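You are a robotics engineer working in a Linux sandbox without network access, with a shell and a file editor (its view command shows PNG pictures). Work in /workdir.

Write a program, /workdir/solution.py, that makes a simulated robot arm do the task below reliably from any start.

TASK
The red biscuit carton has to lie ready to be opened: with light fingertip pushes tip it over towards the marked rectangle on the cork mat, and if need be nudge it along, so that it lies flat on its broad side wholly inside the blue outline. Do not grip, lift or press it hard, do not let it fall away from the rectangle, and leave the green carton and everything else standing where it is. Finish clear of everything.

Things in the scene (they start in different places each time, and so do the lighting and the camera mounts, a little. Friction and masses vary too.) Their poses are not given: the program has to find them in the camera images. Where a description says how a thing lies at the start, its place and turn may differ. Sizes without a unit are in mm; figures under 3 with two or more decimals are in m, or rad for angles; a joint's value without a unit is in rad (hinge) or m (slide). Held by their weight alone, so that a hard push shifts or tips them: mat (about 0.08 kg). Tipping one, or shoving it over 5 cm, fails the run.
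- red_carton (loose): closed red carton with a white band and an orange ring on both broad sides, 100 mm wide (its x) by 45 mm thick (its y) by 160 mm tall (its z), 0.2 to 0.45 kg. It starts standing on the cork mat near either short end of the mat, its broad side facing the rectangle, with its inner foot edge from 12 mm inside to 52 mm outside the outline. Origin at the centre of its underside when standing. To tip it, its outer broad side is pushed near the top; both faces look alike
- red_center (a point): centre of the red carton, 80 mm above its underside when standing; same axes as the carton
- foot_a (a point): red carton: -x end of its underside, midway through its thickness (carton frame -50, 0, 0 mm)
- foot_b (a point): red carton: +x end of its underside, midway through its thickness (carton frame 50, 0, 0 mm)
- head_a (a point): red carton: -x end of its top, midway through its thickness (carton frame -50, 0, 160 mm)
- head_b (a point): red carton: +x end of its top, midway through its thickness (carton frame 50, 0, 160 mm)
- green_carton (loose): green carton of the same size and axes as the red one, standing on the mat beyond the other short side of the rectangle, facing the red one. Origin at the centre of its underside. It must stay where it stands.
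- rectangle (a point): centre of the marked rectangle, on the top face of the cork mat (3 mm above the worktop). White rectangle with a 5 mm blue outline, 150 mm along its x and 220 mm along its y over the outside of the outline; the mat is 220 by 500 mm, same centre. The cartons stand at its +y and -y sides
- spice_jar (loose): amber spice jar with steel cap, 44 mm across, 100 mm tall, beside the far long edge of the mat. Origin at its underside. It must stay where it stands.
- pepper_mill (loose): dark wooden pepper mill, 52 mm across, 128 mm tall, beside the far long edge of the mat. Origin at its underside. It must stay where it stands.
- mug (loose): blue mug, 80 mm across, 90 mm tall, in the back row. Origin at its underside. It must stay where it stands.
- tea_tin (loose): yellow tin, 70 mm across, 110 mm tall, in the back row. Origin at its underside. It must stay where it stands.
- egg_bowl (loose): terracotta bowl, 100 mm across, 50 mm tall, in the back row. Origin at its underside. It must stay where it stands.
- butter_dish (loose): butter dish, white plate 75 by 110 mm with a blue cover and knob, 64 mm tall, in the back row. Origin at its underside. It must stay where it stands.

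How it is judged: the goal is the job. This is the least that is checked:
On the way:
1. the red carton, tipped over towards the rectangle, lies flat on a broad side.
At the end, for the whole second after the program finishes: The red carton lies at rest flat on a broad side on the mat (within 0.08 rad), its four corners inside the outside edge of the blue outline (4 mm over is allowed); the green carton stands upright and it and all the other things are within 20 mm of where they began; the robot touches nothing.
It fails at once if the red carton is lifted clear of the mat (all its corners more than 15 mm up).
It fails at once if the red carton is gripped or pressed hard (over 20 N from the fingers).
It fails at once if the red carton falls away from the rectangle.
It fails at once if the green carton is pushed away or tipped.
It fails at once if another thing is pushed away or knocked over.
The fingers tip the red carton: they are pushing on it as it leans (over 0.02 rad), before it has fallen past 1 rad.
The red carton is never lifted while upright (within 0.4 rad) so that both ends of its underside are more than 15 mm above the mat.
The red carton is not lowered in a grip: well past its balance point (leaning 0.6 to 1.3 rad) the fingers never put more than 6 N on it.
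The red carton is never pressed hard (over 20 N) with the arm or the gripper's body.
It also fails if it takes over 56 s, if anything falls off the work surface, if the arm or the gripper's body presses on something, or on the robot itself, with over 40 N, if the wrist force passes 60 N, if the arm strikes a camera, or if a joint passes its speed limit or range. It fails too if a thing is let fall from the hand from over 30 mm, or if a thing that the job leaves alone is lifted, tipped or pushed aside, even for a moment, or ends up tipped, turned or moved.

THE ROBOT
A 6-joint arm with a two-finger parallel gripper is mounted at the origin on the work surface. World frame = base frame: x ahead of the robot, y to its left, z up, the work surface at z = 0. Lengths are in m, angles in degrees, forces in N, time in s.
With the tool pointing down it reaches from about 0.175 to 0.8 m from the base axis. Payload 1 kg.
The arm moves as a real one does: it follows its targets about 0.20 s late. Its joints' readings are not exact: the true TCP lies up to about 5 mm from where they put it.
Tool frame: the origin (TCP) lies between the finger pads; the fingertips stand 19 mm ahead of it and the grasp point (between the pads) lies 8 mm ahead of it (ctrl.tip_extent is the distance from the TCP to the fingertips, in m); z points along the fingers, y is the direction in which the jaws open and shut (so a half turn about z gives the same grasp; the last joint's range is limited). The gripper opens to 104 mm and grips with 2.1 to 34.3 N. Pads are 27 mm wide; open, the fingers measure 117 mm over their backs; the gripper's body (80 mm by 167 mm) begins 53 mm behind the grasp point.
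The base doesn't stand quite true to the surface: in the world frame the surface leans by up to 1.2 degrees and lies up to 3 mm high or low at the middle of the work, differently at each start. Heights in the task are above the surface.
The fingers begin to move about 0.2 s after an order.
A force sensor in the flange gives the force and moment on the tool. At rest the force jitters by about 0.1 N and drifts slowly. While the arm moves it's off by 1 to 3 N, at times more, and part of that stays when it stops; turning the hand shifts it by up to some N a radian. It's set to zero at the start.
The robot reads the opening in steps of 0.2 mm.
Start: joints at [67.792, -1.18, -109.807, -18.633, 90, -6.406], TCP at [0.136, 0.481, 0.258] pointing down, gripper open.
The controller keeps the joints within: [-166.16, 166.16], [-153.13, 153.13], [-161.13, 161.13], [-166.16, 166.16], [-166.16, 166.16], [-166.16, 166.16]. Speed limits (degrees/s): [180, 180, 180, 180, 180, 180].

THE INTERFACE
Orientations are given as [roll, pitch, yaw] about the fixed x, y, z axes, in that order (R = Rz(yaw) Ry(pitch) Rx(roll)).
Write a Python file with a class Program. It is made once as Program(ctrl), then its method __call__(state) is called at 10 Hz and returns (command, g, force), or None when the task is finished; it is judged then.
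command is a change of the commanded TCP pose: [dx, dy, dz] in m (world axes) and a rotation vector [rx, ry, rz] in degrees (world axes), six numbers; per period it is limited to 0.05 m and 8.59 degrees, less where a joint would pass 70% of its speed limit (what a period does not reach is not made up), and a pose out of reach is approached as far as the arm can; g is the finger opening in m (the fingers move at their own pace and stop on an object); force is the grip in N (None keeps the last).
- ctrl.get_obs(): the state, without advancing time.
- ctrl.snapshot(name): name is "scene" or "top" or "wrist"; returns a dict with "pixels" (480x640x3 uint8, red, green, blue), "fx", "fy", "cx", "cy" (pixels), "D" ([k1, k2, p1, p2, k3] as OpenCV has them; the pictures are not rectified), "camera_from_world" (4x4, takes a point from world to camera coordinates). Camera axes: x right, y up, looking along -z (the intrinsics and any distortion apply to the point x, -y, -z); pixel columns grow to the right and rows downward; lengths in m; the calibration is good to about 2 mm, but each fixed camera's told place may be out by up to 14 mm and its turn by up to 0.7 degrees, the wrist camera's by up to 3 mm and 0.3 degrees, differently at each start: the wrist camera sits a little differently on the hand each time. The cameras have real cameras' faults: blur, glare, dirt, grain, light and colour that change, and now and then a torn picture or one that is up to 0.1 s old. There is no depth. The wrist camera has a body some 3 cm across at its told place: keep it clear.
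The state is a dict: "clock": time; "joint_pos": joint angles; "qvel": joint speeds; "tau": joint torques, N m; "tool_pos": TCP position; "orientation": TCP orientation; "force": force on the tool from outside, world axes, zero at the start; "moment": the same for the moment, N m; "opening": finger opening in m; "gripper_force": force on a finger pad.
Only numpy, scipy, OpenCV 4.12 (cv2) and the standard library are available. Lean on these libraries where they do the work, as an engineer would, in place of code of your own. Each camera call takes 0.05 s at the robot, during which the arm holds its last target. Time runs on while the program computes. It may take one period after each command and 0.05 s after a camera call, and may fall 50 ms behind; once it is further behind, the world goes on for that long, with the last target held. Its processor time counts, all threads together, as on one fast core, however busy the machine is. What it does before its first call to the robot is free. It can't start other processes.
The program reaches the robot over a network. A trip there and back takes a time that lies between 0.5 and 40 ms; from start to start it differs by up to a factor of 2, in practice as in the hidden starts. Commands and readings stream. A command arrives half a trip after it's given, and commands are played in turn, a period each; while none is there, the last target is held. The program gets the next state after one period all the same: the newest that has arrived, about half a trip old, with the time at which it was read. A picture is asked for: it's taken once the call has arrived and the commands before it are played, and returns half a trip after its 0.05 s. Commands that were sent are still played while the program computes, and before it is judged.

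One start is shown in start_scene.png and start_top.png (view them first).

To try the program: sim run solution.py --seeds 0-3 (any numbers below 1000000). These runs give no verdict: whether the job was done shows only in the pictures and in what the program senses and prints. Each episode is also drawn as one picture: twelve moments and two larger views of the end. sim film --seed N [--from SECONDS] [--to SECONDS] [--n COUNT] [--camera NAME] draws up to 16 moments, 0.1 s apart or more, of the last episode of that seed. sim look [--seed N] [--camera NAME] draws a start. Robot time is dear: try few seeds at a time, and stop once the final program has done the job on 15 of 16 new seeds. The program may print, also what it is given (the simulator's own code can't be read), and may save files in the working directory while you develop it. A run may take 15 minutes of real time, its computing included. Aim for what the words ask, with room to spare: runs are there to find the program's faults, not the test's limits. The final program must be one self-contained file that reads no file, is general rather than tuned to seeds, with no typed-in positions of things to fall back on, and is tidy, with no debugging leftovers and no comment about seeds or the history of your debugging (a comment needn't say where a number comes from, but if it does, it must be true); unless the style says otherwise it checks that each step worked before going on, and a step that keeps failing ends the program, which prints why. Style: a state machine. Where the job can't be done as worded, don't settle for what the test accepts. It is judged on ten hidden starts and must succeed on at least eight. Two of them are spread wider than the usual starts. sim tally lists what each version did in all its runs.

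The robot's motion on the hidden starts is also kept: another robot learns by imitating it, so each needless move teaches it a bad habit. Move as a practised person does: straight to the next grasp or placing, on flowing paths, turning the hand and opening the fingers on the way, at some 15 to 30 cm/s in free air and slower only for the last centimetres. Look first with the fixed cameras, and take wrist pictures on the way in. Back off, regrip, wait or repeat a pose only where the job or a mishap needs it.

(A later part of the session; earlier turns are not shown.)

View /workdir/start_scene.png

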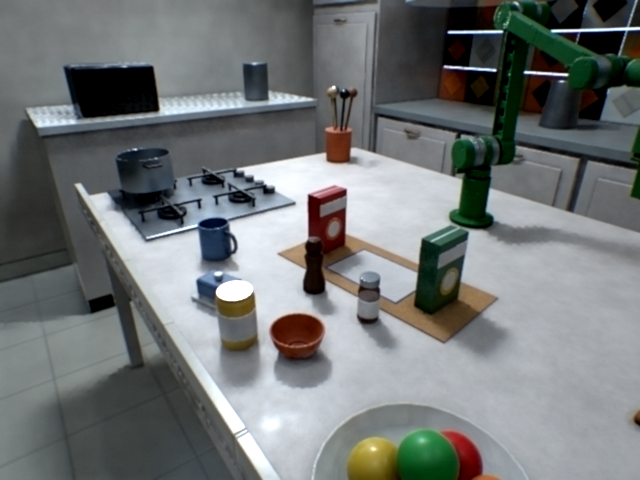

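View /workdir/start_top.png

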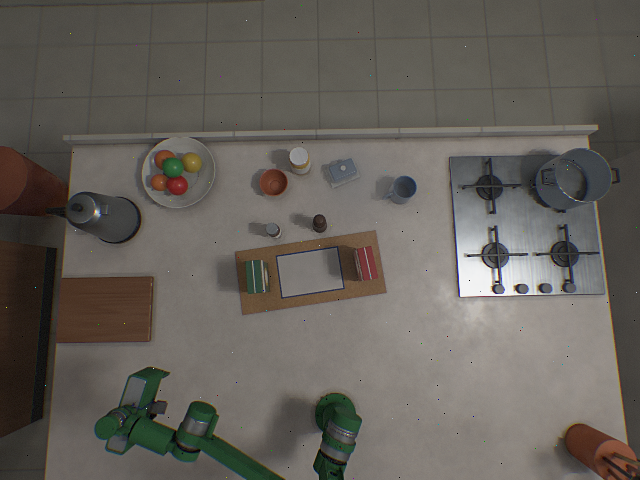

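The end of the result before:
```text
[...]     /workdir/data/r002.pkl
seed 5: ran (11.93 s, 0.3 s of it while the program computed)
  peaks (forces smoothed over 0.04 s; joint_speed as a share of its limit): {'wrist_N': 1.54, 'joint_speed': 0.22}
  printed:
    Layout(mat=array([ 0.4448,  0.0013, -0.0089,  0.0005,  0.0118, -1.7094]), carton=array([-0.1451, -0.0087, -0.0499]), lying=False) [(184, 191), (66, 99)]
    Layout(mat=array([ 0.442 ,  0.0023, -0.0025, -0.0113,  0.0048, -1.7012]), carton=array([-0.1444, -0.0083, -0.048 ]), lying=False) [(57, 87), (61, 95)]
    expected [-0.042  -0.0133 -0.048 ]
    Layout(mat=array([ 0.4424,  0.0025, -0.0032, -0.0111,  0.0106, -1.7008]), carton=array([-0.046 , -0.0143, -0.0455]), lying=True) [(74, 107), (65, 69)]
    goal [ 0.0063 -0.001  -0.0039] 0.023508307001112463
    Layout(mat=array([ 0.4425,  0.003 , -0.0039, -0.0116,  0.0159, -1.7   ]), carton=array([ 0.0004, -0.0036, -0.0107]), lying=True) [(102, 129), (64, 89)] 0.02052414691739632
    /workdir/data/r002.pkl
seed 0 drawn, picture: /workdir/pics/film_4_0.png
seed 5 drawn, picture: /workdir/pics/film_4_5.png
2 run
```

View /workdir/pics/film_4_0.png

```bash
cd /workdir; ls data; python3 - <<'E'
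import pickle,cv2,numpy as np
np.set_printoptions(precision=1,suppress=True,linewidth=200)
log,shots=pickle.load(open('data/r002.pkl','rb'))
for st,p,n,t in log[::2]: print('%.2f'%st['clock'],n,p[:3]*1000,(st['tool_pos']-p[:3])*1000,st['orientation'],'%.1f'%np.degrees(p[3]),st['force'],'%.3f'%t)
ims=[s['pixels'][...,::-1] for s in shots[1:]]
while len(ims)%4: ims.append(ims[0]*0)
cv2.imwrite('t.png',cv2.resize(np.vstack([np.hstack(ims[i:i+4]) for i in range(0,len(ims),4)]),None,fx=.75,fy=.75,interpolation=cv2.INTER_AREA))
E
```

View /workdir/t.png

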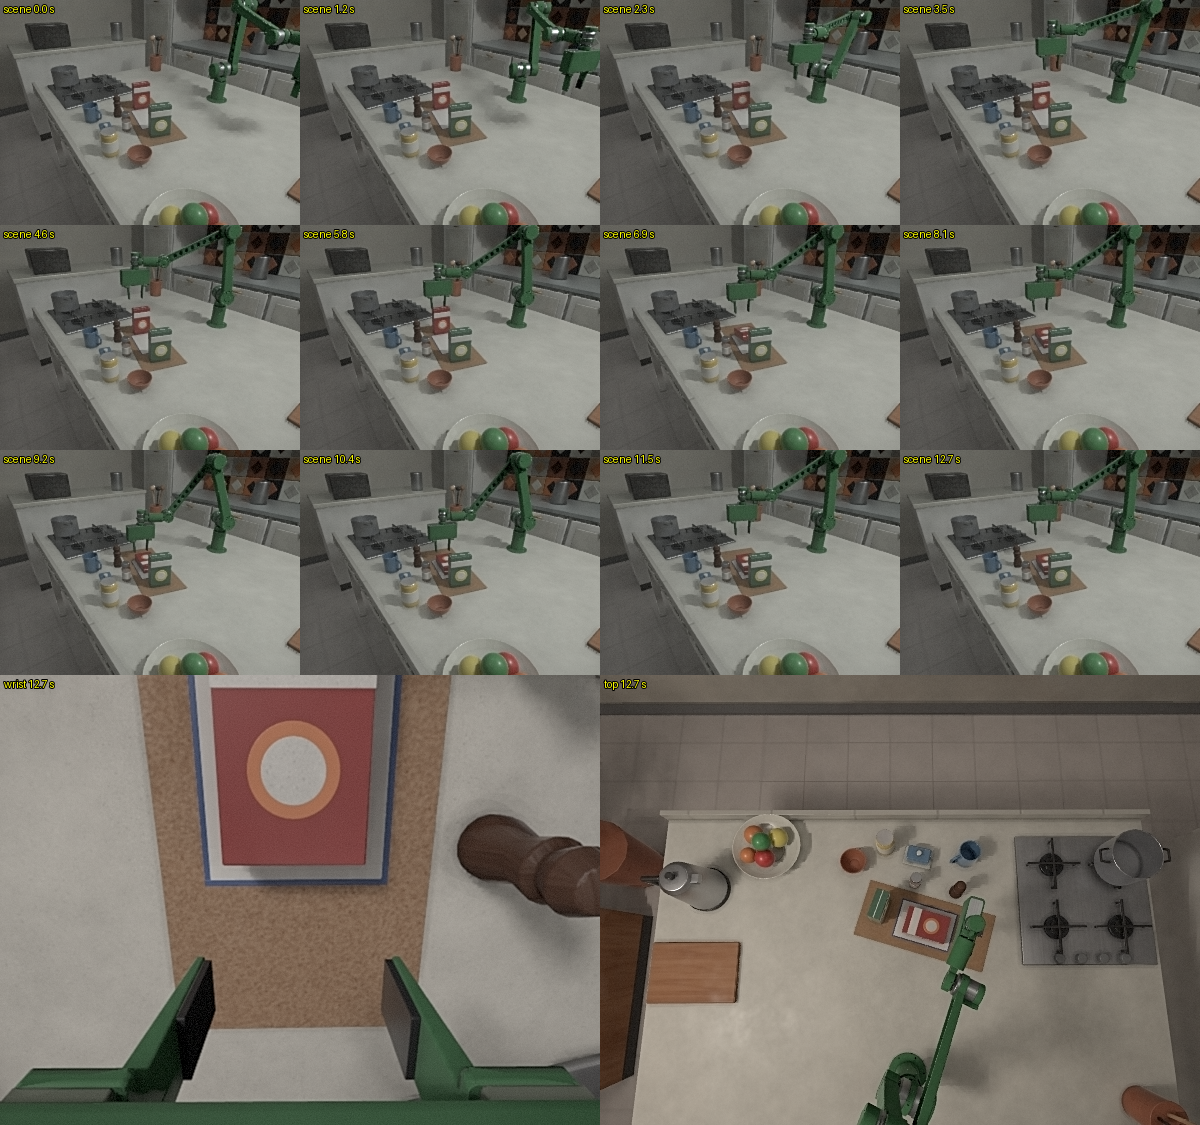

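```text
g0.pkl
g1.pkl
r002.pkl
0.00 approach [135.9 477.9 256. ] [-1.3  2.8 -0. ] [-179.9    0.4   74.3] 74.3 [0. 0. 0.] 0.302
0.56 approach [145.9 456.2 256. ] [-10.5  24.5   1.2] [-179.9    0.    74.3] 74.3 [-0.8  0.6 -0.4] 0.000
0.76 approach [166.  412.9 256.1] [-24.   55.1   1.5] [179.9  -0.3  74.3] 74.4 [-2.  -0.1  0. ] 0.000
0.96 approach [189.6 362.1 256.1] [-31.8  74.    2.2] [179.9  -0.4  74.2] 74.4 [-1.1  0.4 -0.9] 0.000
1.16 approach [213.1 311.4 256.2] [-33.1  78.4   2.6] [179.8  -0.4  74.2] 74.5 [-0.2  0.5  0.2] 0.000
1.36 approach [236.7 260.6 256.3] [-33.1  79.1   2.7] [179.8  -0.4  74.2] 74.5 [-0.7  2.5 -1.1] 0.000
1.56 approach [260.3 209.8 256.4] [-33.1  79.2   2.6] [179.8  -0.4  74.2] 74.5 [-1.5  1.1 -0. ] 0.000
1.76 approach [283.9 159.  256.4] [-33.   79.3   2.4] [179.8  -0.4  74.3] 74.6 [-0.7  1.2 -1.4] 0.000
1.96 approach [307.4 108.2 256.5] [-33.1  79.5   2.2] [179.8  -0.4  74.3] 74.6 [ 0.4 -0.3 -0.4] 0.000
2.16 approach [331.   57.4 256.6] [-33.2  79.8   2.1] [179.8  -0.4  74.4] 74.7 [-0.7  0.7 -0.9] 0.000
2.36 approach [354.6   6.6 256.6] [-34.6  79.9   0.5] [180.   -0.3  74.4] 74.7 [-1.3  0.9 -0.9] 0.000
2.56 approach [378.2 -44.2 256.7] [-34.8  80.3   0.7] [180.   -0.3  74.4] 74.7 [-0.4  0.5  0.2] 0.000
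2.76 approach [401.7 -95.  256.8] [-35.   80.5   1. ] [180.   -0.3  74.5] 74.8 [ 1.   1.9 -1.5] 0.017
3.02 approach [ 425.3 -145.8  256.8] [-32.9  75.    1. ] [180.   -0.4  74.7] 74.8 [0.1 0.5 0.9] 0.009
3.29 approach [ 448.8 -196.5  256.9] [-33.   73.8   1.2] [-180.    -0.2   74.6] 74.9 [-0.6  0.8 -0.7] 0.006
3.56 approach [ 466.2 -233.8  257. ] [-27.1  59.9   1.4] [-180.    -0.2   74.6] 74.9 [-0.1 -1.5 -0.9] 0.006
3.83 approach [ 475.6 -254.3  246.9] [-16.7  35.8  11.5] [-180.    -0.2   74.6] 74.9 [ 0.2  0.3 -0.2] 0.006
4.09 approach [ 477.4 -258.   222.3] [-5.8 11.1 31.8] [179.9  -0.2  74.6] 74.9 [-0.4  0.3  0.1] 0.008
4.36 approach [ 477.4 -258.   212. ] [ 1.7  1.1 23.7] [179.7  -0.3  74.7] 74.9 [-0.5 -0.  -0.8] 0.006
4.62 approach [ 477.4 -258.   212. ] [2.6 2.2 5.3] [179.9  -0.4  75. ] 74.9 [-0.5 -0.4 -0.1] 0.013
4.89 tip [ 477.  -257.3  209.1] [2.4 0.2 4.9] [179.8  -0.4  74.9] 74.9 [-0.4  0.3 -0.5] 0.032
5.16 tip [ 474.1 -251.6  186.3] [ 4.9 -5.8 26.3] [179.8  -0.4  74.8] 75.1 [-1.5 -0.4 -0.4] 0.000
5.36 tip [ 471.4 -245.   163.6] [ 5.7 -9.9 36.1] [179.8  -0.4  74.8] 75.2 [-0.3  0.2  0.9] 0.000
5.56 tip [ 473.9 -230.9  157.6] [  0.1 -17.6  18.5] [179.9  -0.4  74.9] 75.2 [-0.6  0.3  0.4] 0.000
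5.76 tip [ 477.  -219.3  157.7] [ -3.7 -20.2   4.9] [179.9  -0.4  74.8] 75.2 [-0.6  0.1 -0.4] 0.000
5.96 tip [ 480.  -207.7  157.8] [ -3.3 -18.4   1.1] [-180.    -0.2   75. ] 75.2 [-0.6 -1.3  1.1] 0.000
6.16 tip [ 483.1 -196.1  157.9] [ -3.3 -18.5   1.1] [179.9  -0.3  75.1] 75.2 [-1.  -0.2  0.3] 0.000
6.36 tip [ 486.1 -184.5  158. ] [ -3.1 -17.5   1.1] [179.9  -0.4  75.2] 75.2 [-0.3 -0.7  0.1] 0.000
6.56 tip [ 489.2 -172.9  158.1] [ -2.8 -16.4   1.1] [179.9  -0.4  75.2] 75.2 [-1.8 -1.  -0.7] 0.000
6.76 tip [ 486.9 -181.6  158. ] [2.9 4.5 1.5] [179.9  -0.5  75.3] 75.2 [-1.4 -0.1 -0.2] 0.000
6.96 tip [ 482.2 -199.4  157.9] [ 7.8 24.   1.7] [179.9  -0.5  75.2] 75.2 [-1.   0.2 -0.2] 0.000
7.16 tip [ 481.8 -200.8  157.9] [ 3.7 10.7  1.8] [179.8  -0.4  75.1] 75.2 [0.2 0.9 0.9] 0.018
7.49 tip [ 481.8 -200.8  157.9] [1.4 0.5 1.6] [179.9  -0.4  75. ] 75.2 [-0.1  0.3 -0.2] 0.009
7.83 tip [ 481.8 -200.8  157.9] [2.  1.4 1.6] [179.9  -0.4  75.2] 75.2 [-0.2  0.3 -0.6] 0.008
8.16 nudge [ 481.8 -200.7  154.8] [1.8 0.6 4.6] [179.9  -0.4  75.1] 75.2 [ 0.1  0.5 -0.3] 0.030
8.42 nudge [ 481.5 -200.2  131.2] [ 2.4 -0.3 27.5] [179.8  -0.4  75.1] 75.1 [-0.9  0.3  0.3] 0.000
8.62 nudge [ 481.1 -199.5   99.2] [ 3.1 -1.2 46.5] [179.7  -0.3  75. ] 74.9 [-0.4 -1.2 -0.3] 0.000
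8.82 nudge [ 480.7 -198.8   67.2] [ 2.9 -1.6 50.6] [179.8  -0.4  74.8] 74.7 [-0.8  1.1 -0.9] 0.000
9.02 nudge [ 480.5 -197.7   43. ] [ 2.5 -2.3 43.4] [179.8  -0.4  74.6] 74.5 [-1.1 -0.  -0.1] 0.000
9.22 nudge [ 483.7 -185.8   36.6] [ -1.3 -13.2  21. ] [179.9  -0.4  74.4] 74.5 [-1.1 -0.6 -0.9] 0.000
9.42 nudge [ 486.7 -175.1   36.7] [ -3.9 -19.3   5.6] [179.9  -0.2  74. ] 74.2 [-0.7 -1.  -0.2] 0.000
9.62 nudge [ 489.8 -163.7   36.9] [ -2.8 -17.    2.4] [179.9  -0.   74.3] 73.7 [ 0.3 -1.8  0.1] 0.000
9.82 nudge [ 489.6 -163.8   42.9] [ 0.  -7.7 -4.1] [179.8  -0.2  73.7] 73.5 [-0.2 -1.6  1.6] 0.000
10.02 nudge [ 487.1 -172.3   62.5] [  3.5  10.  -23.3] [-179.9   -0.4   73.3] 73.5 [-1.3 -0.5 -2.1] 0.000
10.22 nudge [ 486.6 -173.9   85.7] [  3.    9.6 -33.1] [-179.9   -0.6   73.6] 73.5 [-1.  0. -1.] 0.000
10.42 nudge [ 486.6 -173.9  127.6] [  2.1   3.3 -53.3] [179.9  -0.5  73.4] 73.5 [-0.3  0.3 -0.2] 0.000
10.62 nudge [ 486.6 -173.9  165.2] [  1.8   1.8 -59.3] [180.   -0.6  73.3] 73.5 [-0.2 -0.6 -0.8] 0.000
10.82 nudge [ 486.6 -173.9  178.4] [  2.7   1.9 -32.1] [179.8  -0.6  73.4] 73.5 [-0.5 -0.8  0. ] 0.000
11.02 nudge [ 486.6 -173.9  178.8] [ 2.3  1.8 -7.1] [179.8  -0.5  73.4] 73.5 [ 0.  -0.4 -0.2] 0.000
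11.22 nudge [ 486.6 -173.9  178.8] [ 1.7  1.2 -0.2] [179.9  -0.4  73.4] 73.5 [-1.   0.4 -1.7] 0.000
```

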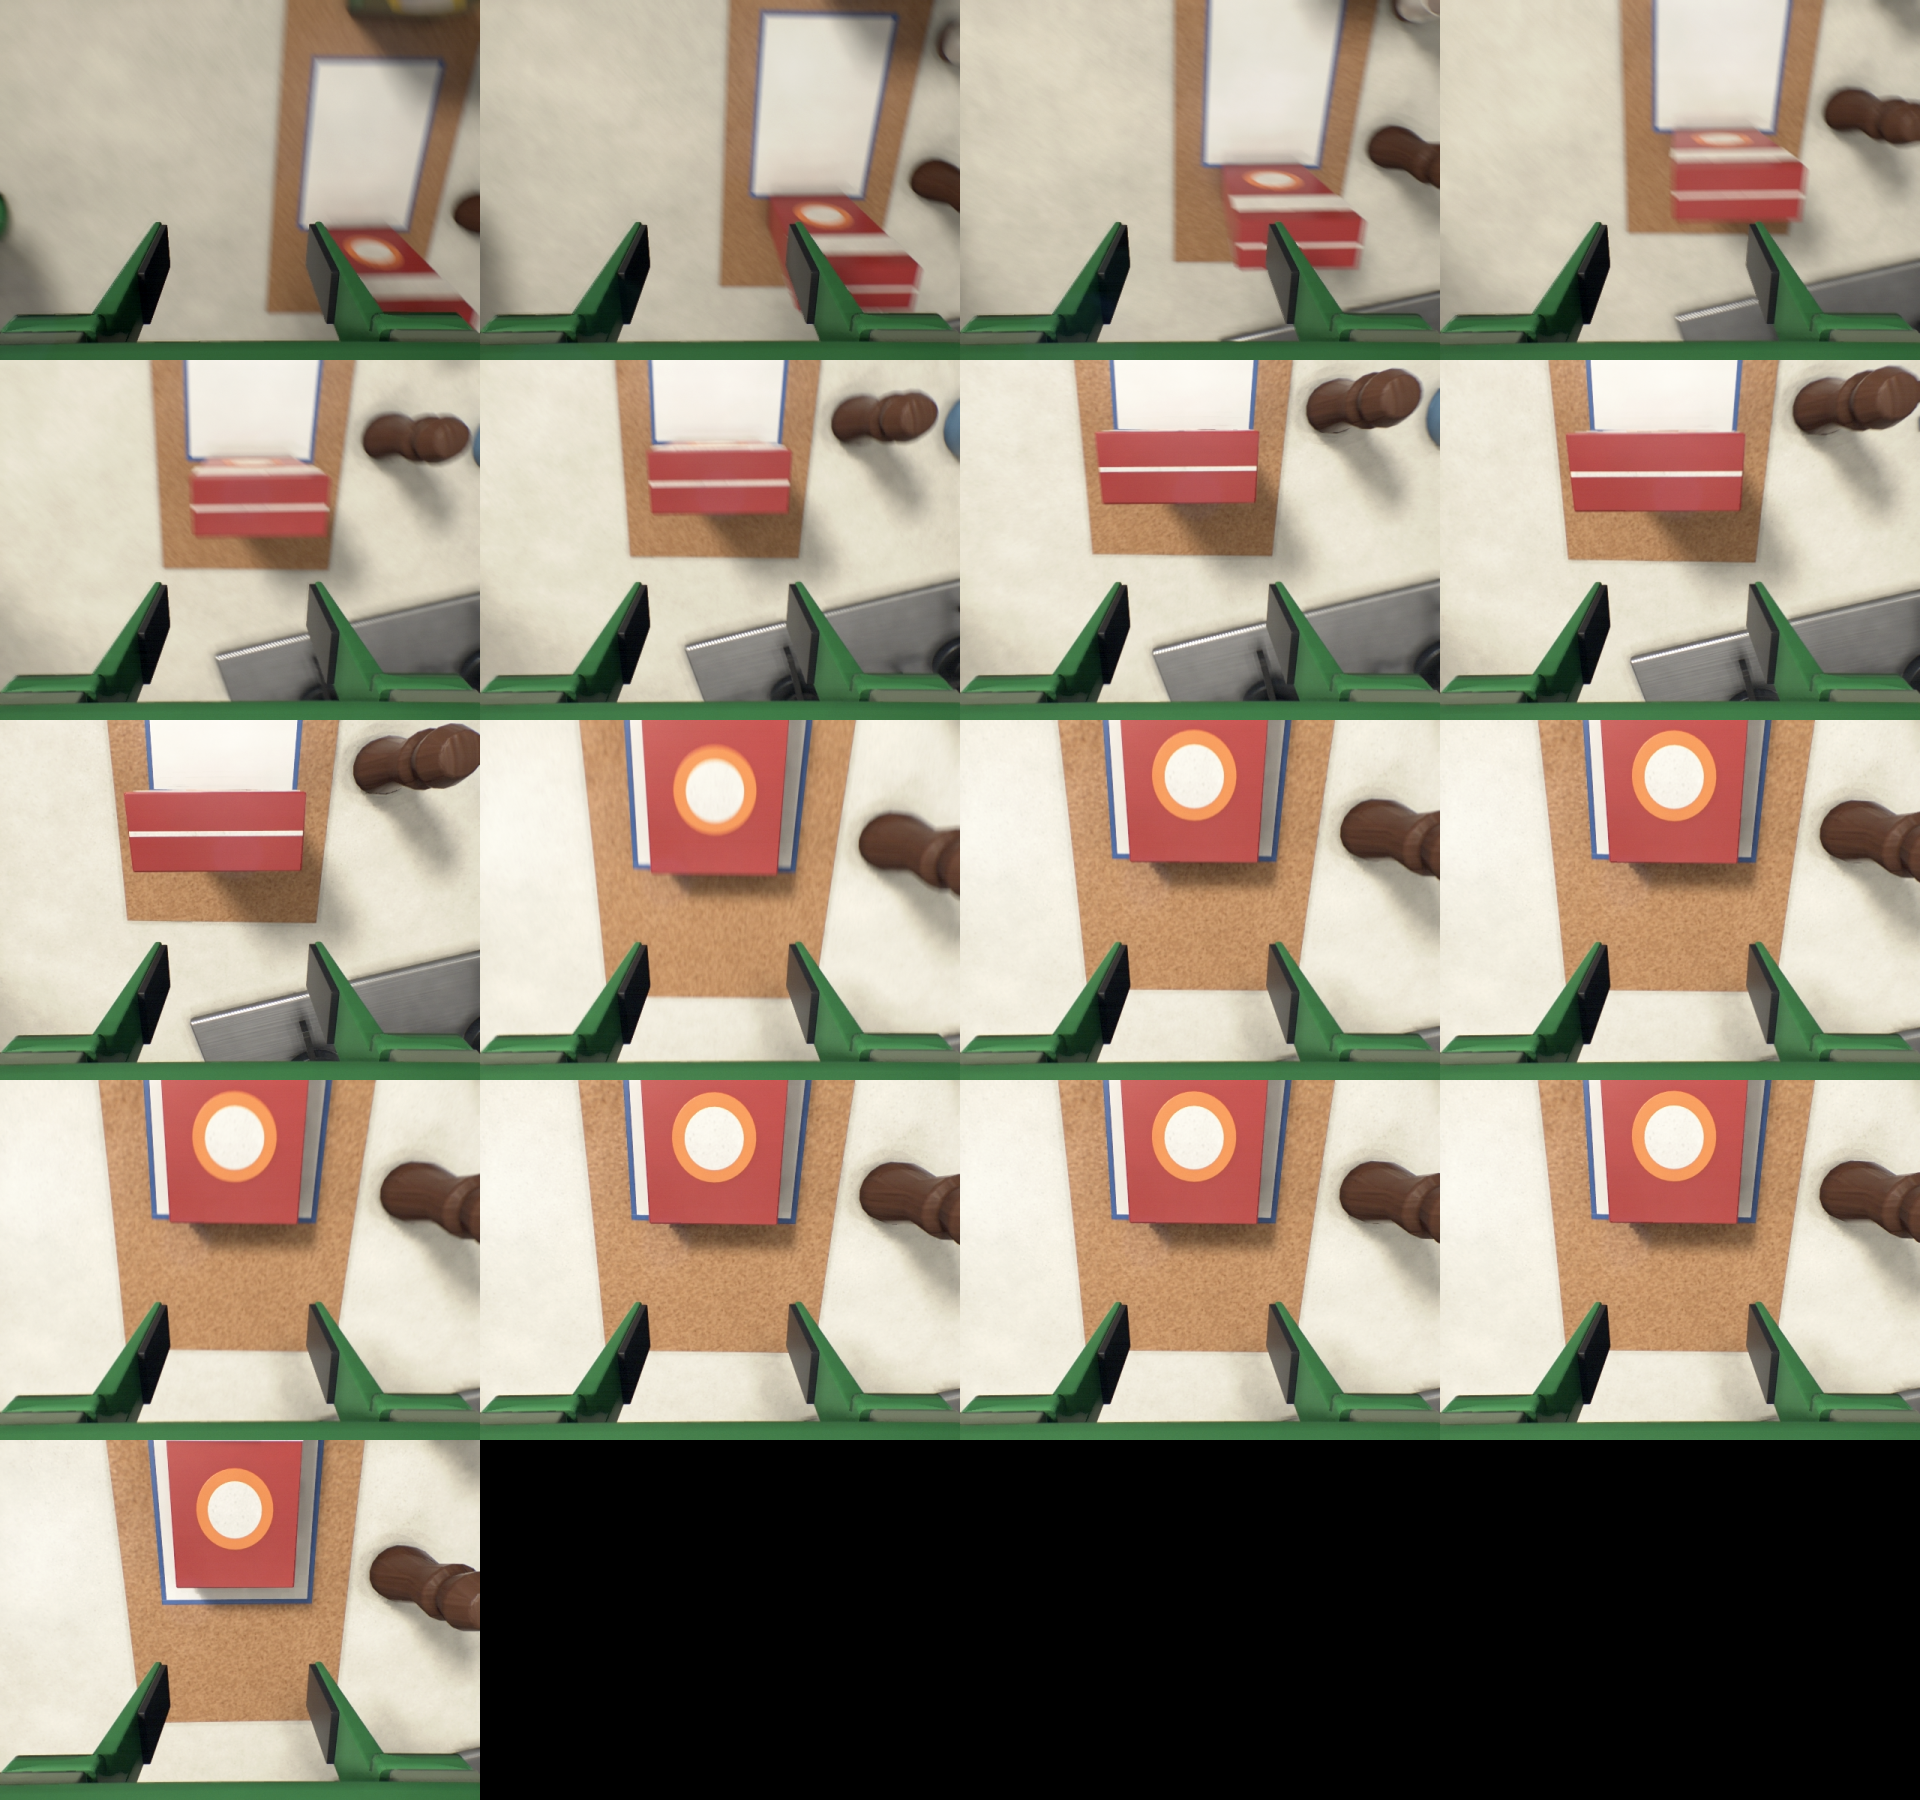

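View /workdir/pics/film_4_5.png

```bash
cd /workdir; python3 - <<'E'
import pickle,cv2,numpy as np,time,vis as S
np.set_printoptions(precision=1,suppress=True,linewidth=200)
log,shots=pickle.load(open('data/r002.pkl','rb'))
L0,_=S.find_layout(S.View(shots[0]));L0.mat[2:5]=.003,0,0
for s in shots[1:10]:
    t=time.time();v=S.View(s);L=S.search_shift(v,L0,.036)
    L,sup=S.refine(v,L,L,np.array([0.02, 0.02, 0.004, 0.01, 0.01, 0.02, 0.01, 0.01, 0.1]), (10, 5, 3))
    print(s['st']['clock'],s['speed'],L.mat[:3]*1e3,np.degrees(L.mat[3:]),L.carton[:2]*1e3,np.degrees(L.carton[2:]),L.world_from_carton()[:3,3]*1e3,sup,time.time()-t)
E
```

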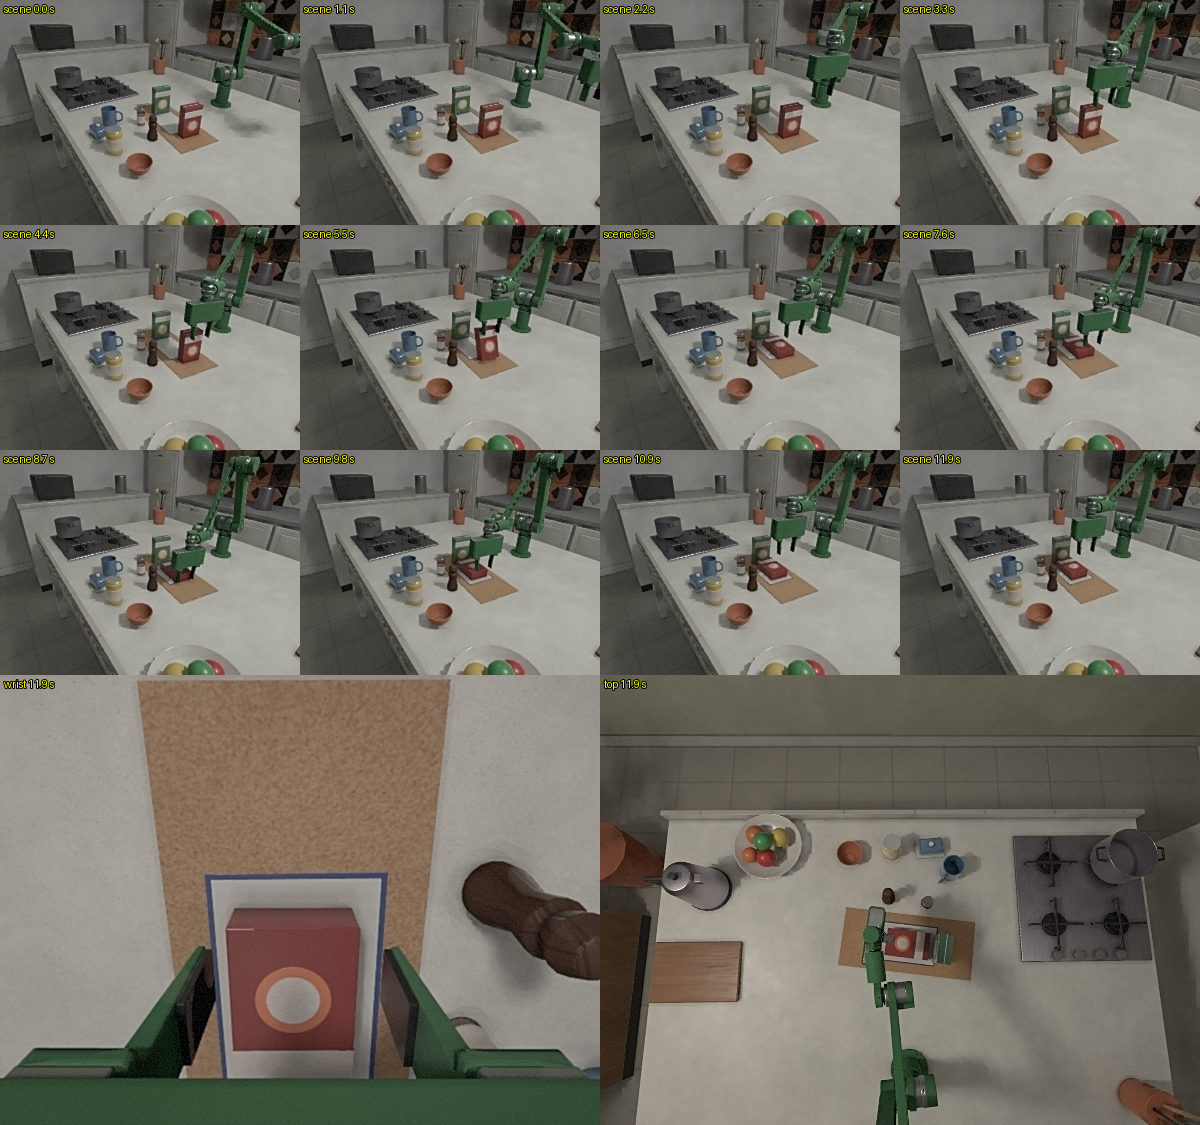

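```text
2.7583 0.28 [520.5 -68.9  -2.6] [ 0.2 -0.3 73. ] [-133.5   -3.4] [2.7] [ 484.8 -197.6   -3.4] [(85, 127), (33, 66)] 0.023813247680664062
3.025 0.28 [519.6 -69.1  -5.4] [ 0.1  0.2 73.3] [-131.8   -1.7] [2.7] [ 483.2 -195.7   -5. ] [(104, 124), (76, 92)] 0.025528907775878906
3.2917 0.28 [518.4 -71.8  -6.4] [ 0.   0.1 73.3] [-127.5   -0.8] [2.1] [ 482.5 -194.1   -6.1] [(66, 97), (81, 94)] 0.023697376251220703
3.5583 0.20620147178788434 [518.  -70.1  -4.7] [-0.3 -0.4 73.4] [-128.1   -2.3] [0.9] [ 483.7 -193.6   -5.6] [(70, 90), (69, 98)] 0.02318120002746582
3.825 0.12727922202779213 [517.8 -69.4  -1.8] [ 0.1 -0.6 73.3] [-127.7   -4.4] [0.5] [ 485.3 -193.    -3.2] [(83, 83), (64, 98)] 0.021601438522338867
4.0917 0.12727922202779213 [517.7 -68.8  -0.5] [ 0.1 -0.5 73.4] [-128.1   -3.6] [1.] [ 484.4 -192.5   -1.5] [(75, 75), (65, 99)] 0.023056507110595703
4.3583 0.0509325829049636 [517.3 -69.3  -0.6] [ 0.2 -0.5 73.5] [-127.3   -3.3] [1.7] [ 484.3 -192.3   -1.7] [(67, 67), (101, 102)] 0.02507185935974121
4.625 0.0 [517.4 -68.4  -1.6] [ 0.1  0.3 73.5] [-130.    -3.6] [1.7] [ 484.  -194.1   -1. ] [(66, 66), (100, 100)] 0.025613784790039062
4.8917 0.0 [517.2 -69.4   0.2] [ 0.3 -0.5 73.5] [-127.1   -3. ] [1.7] [ 484.1 -192.1   -1.1] [(64, 64), (101, 102)] 0.026060819625854492
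```

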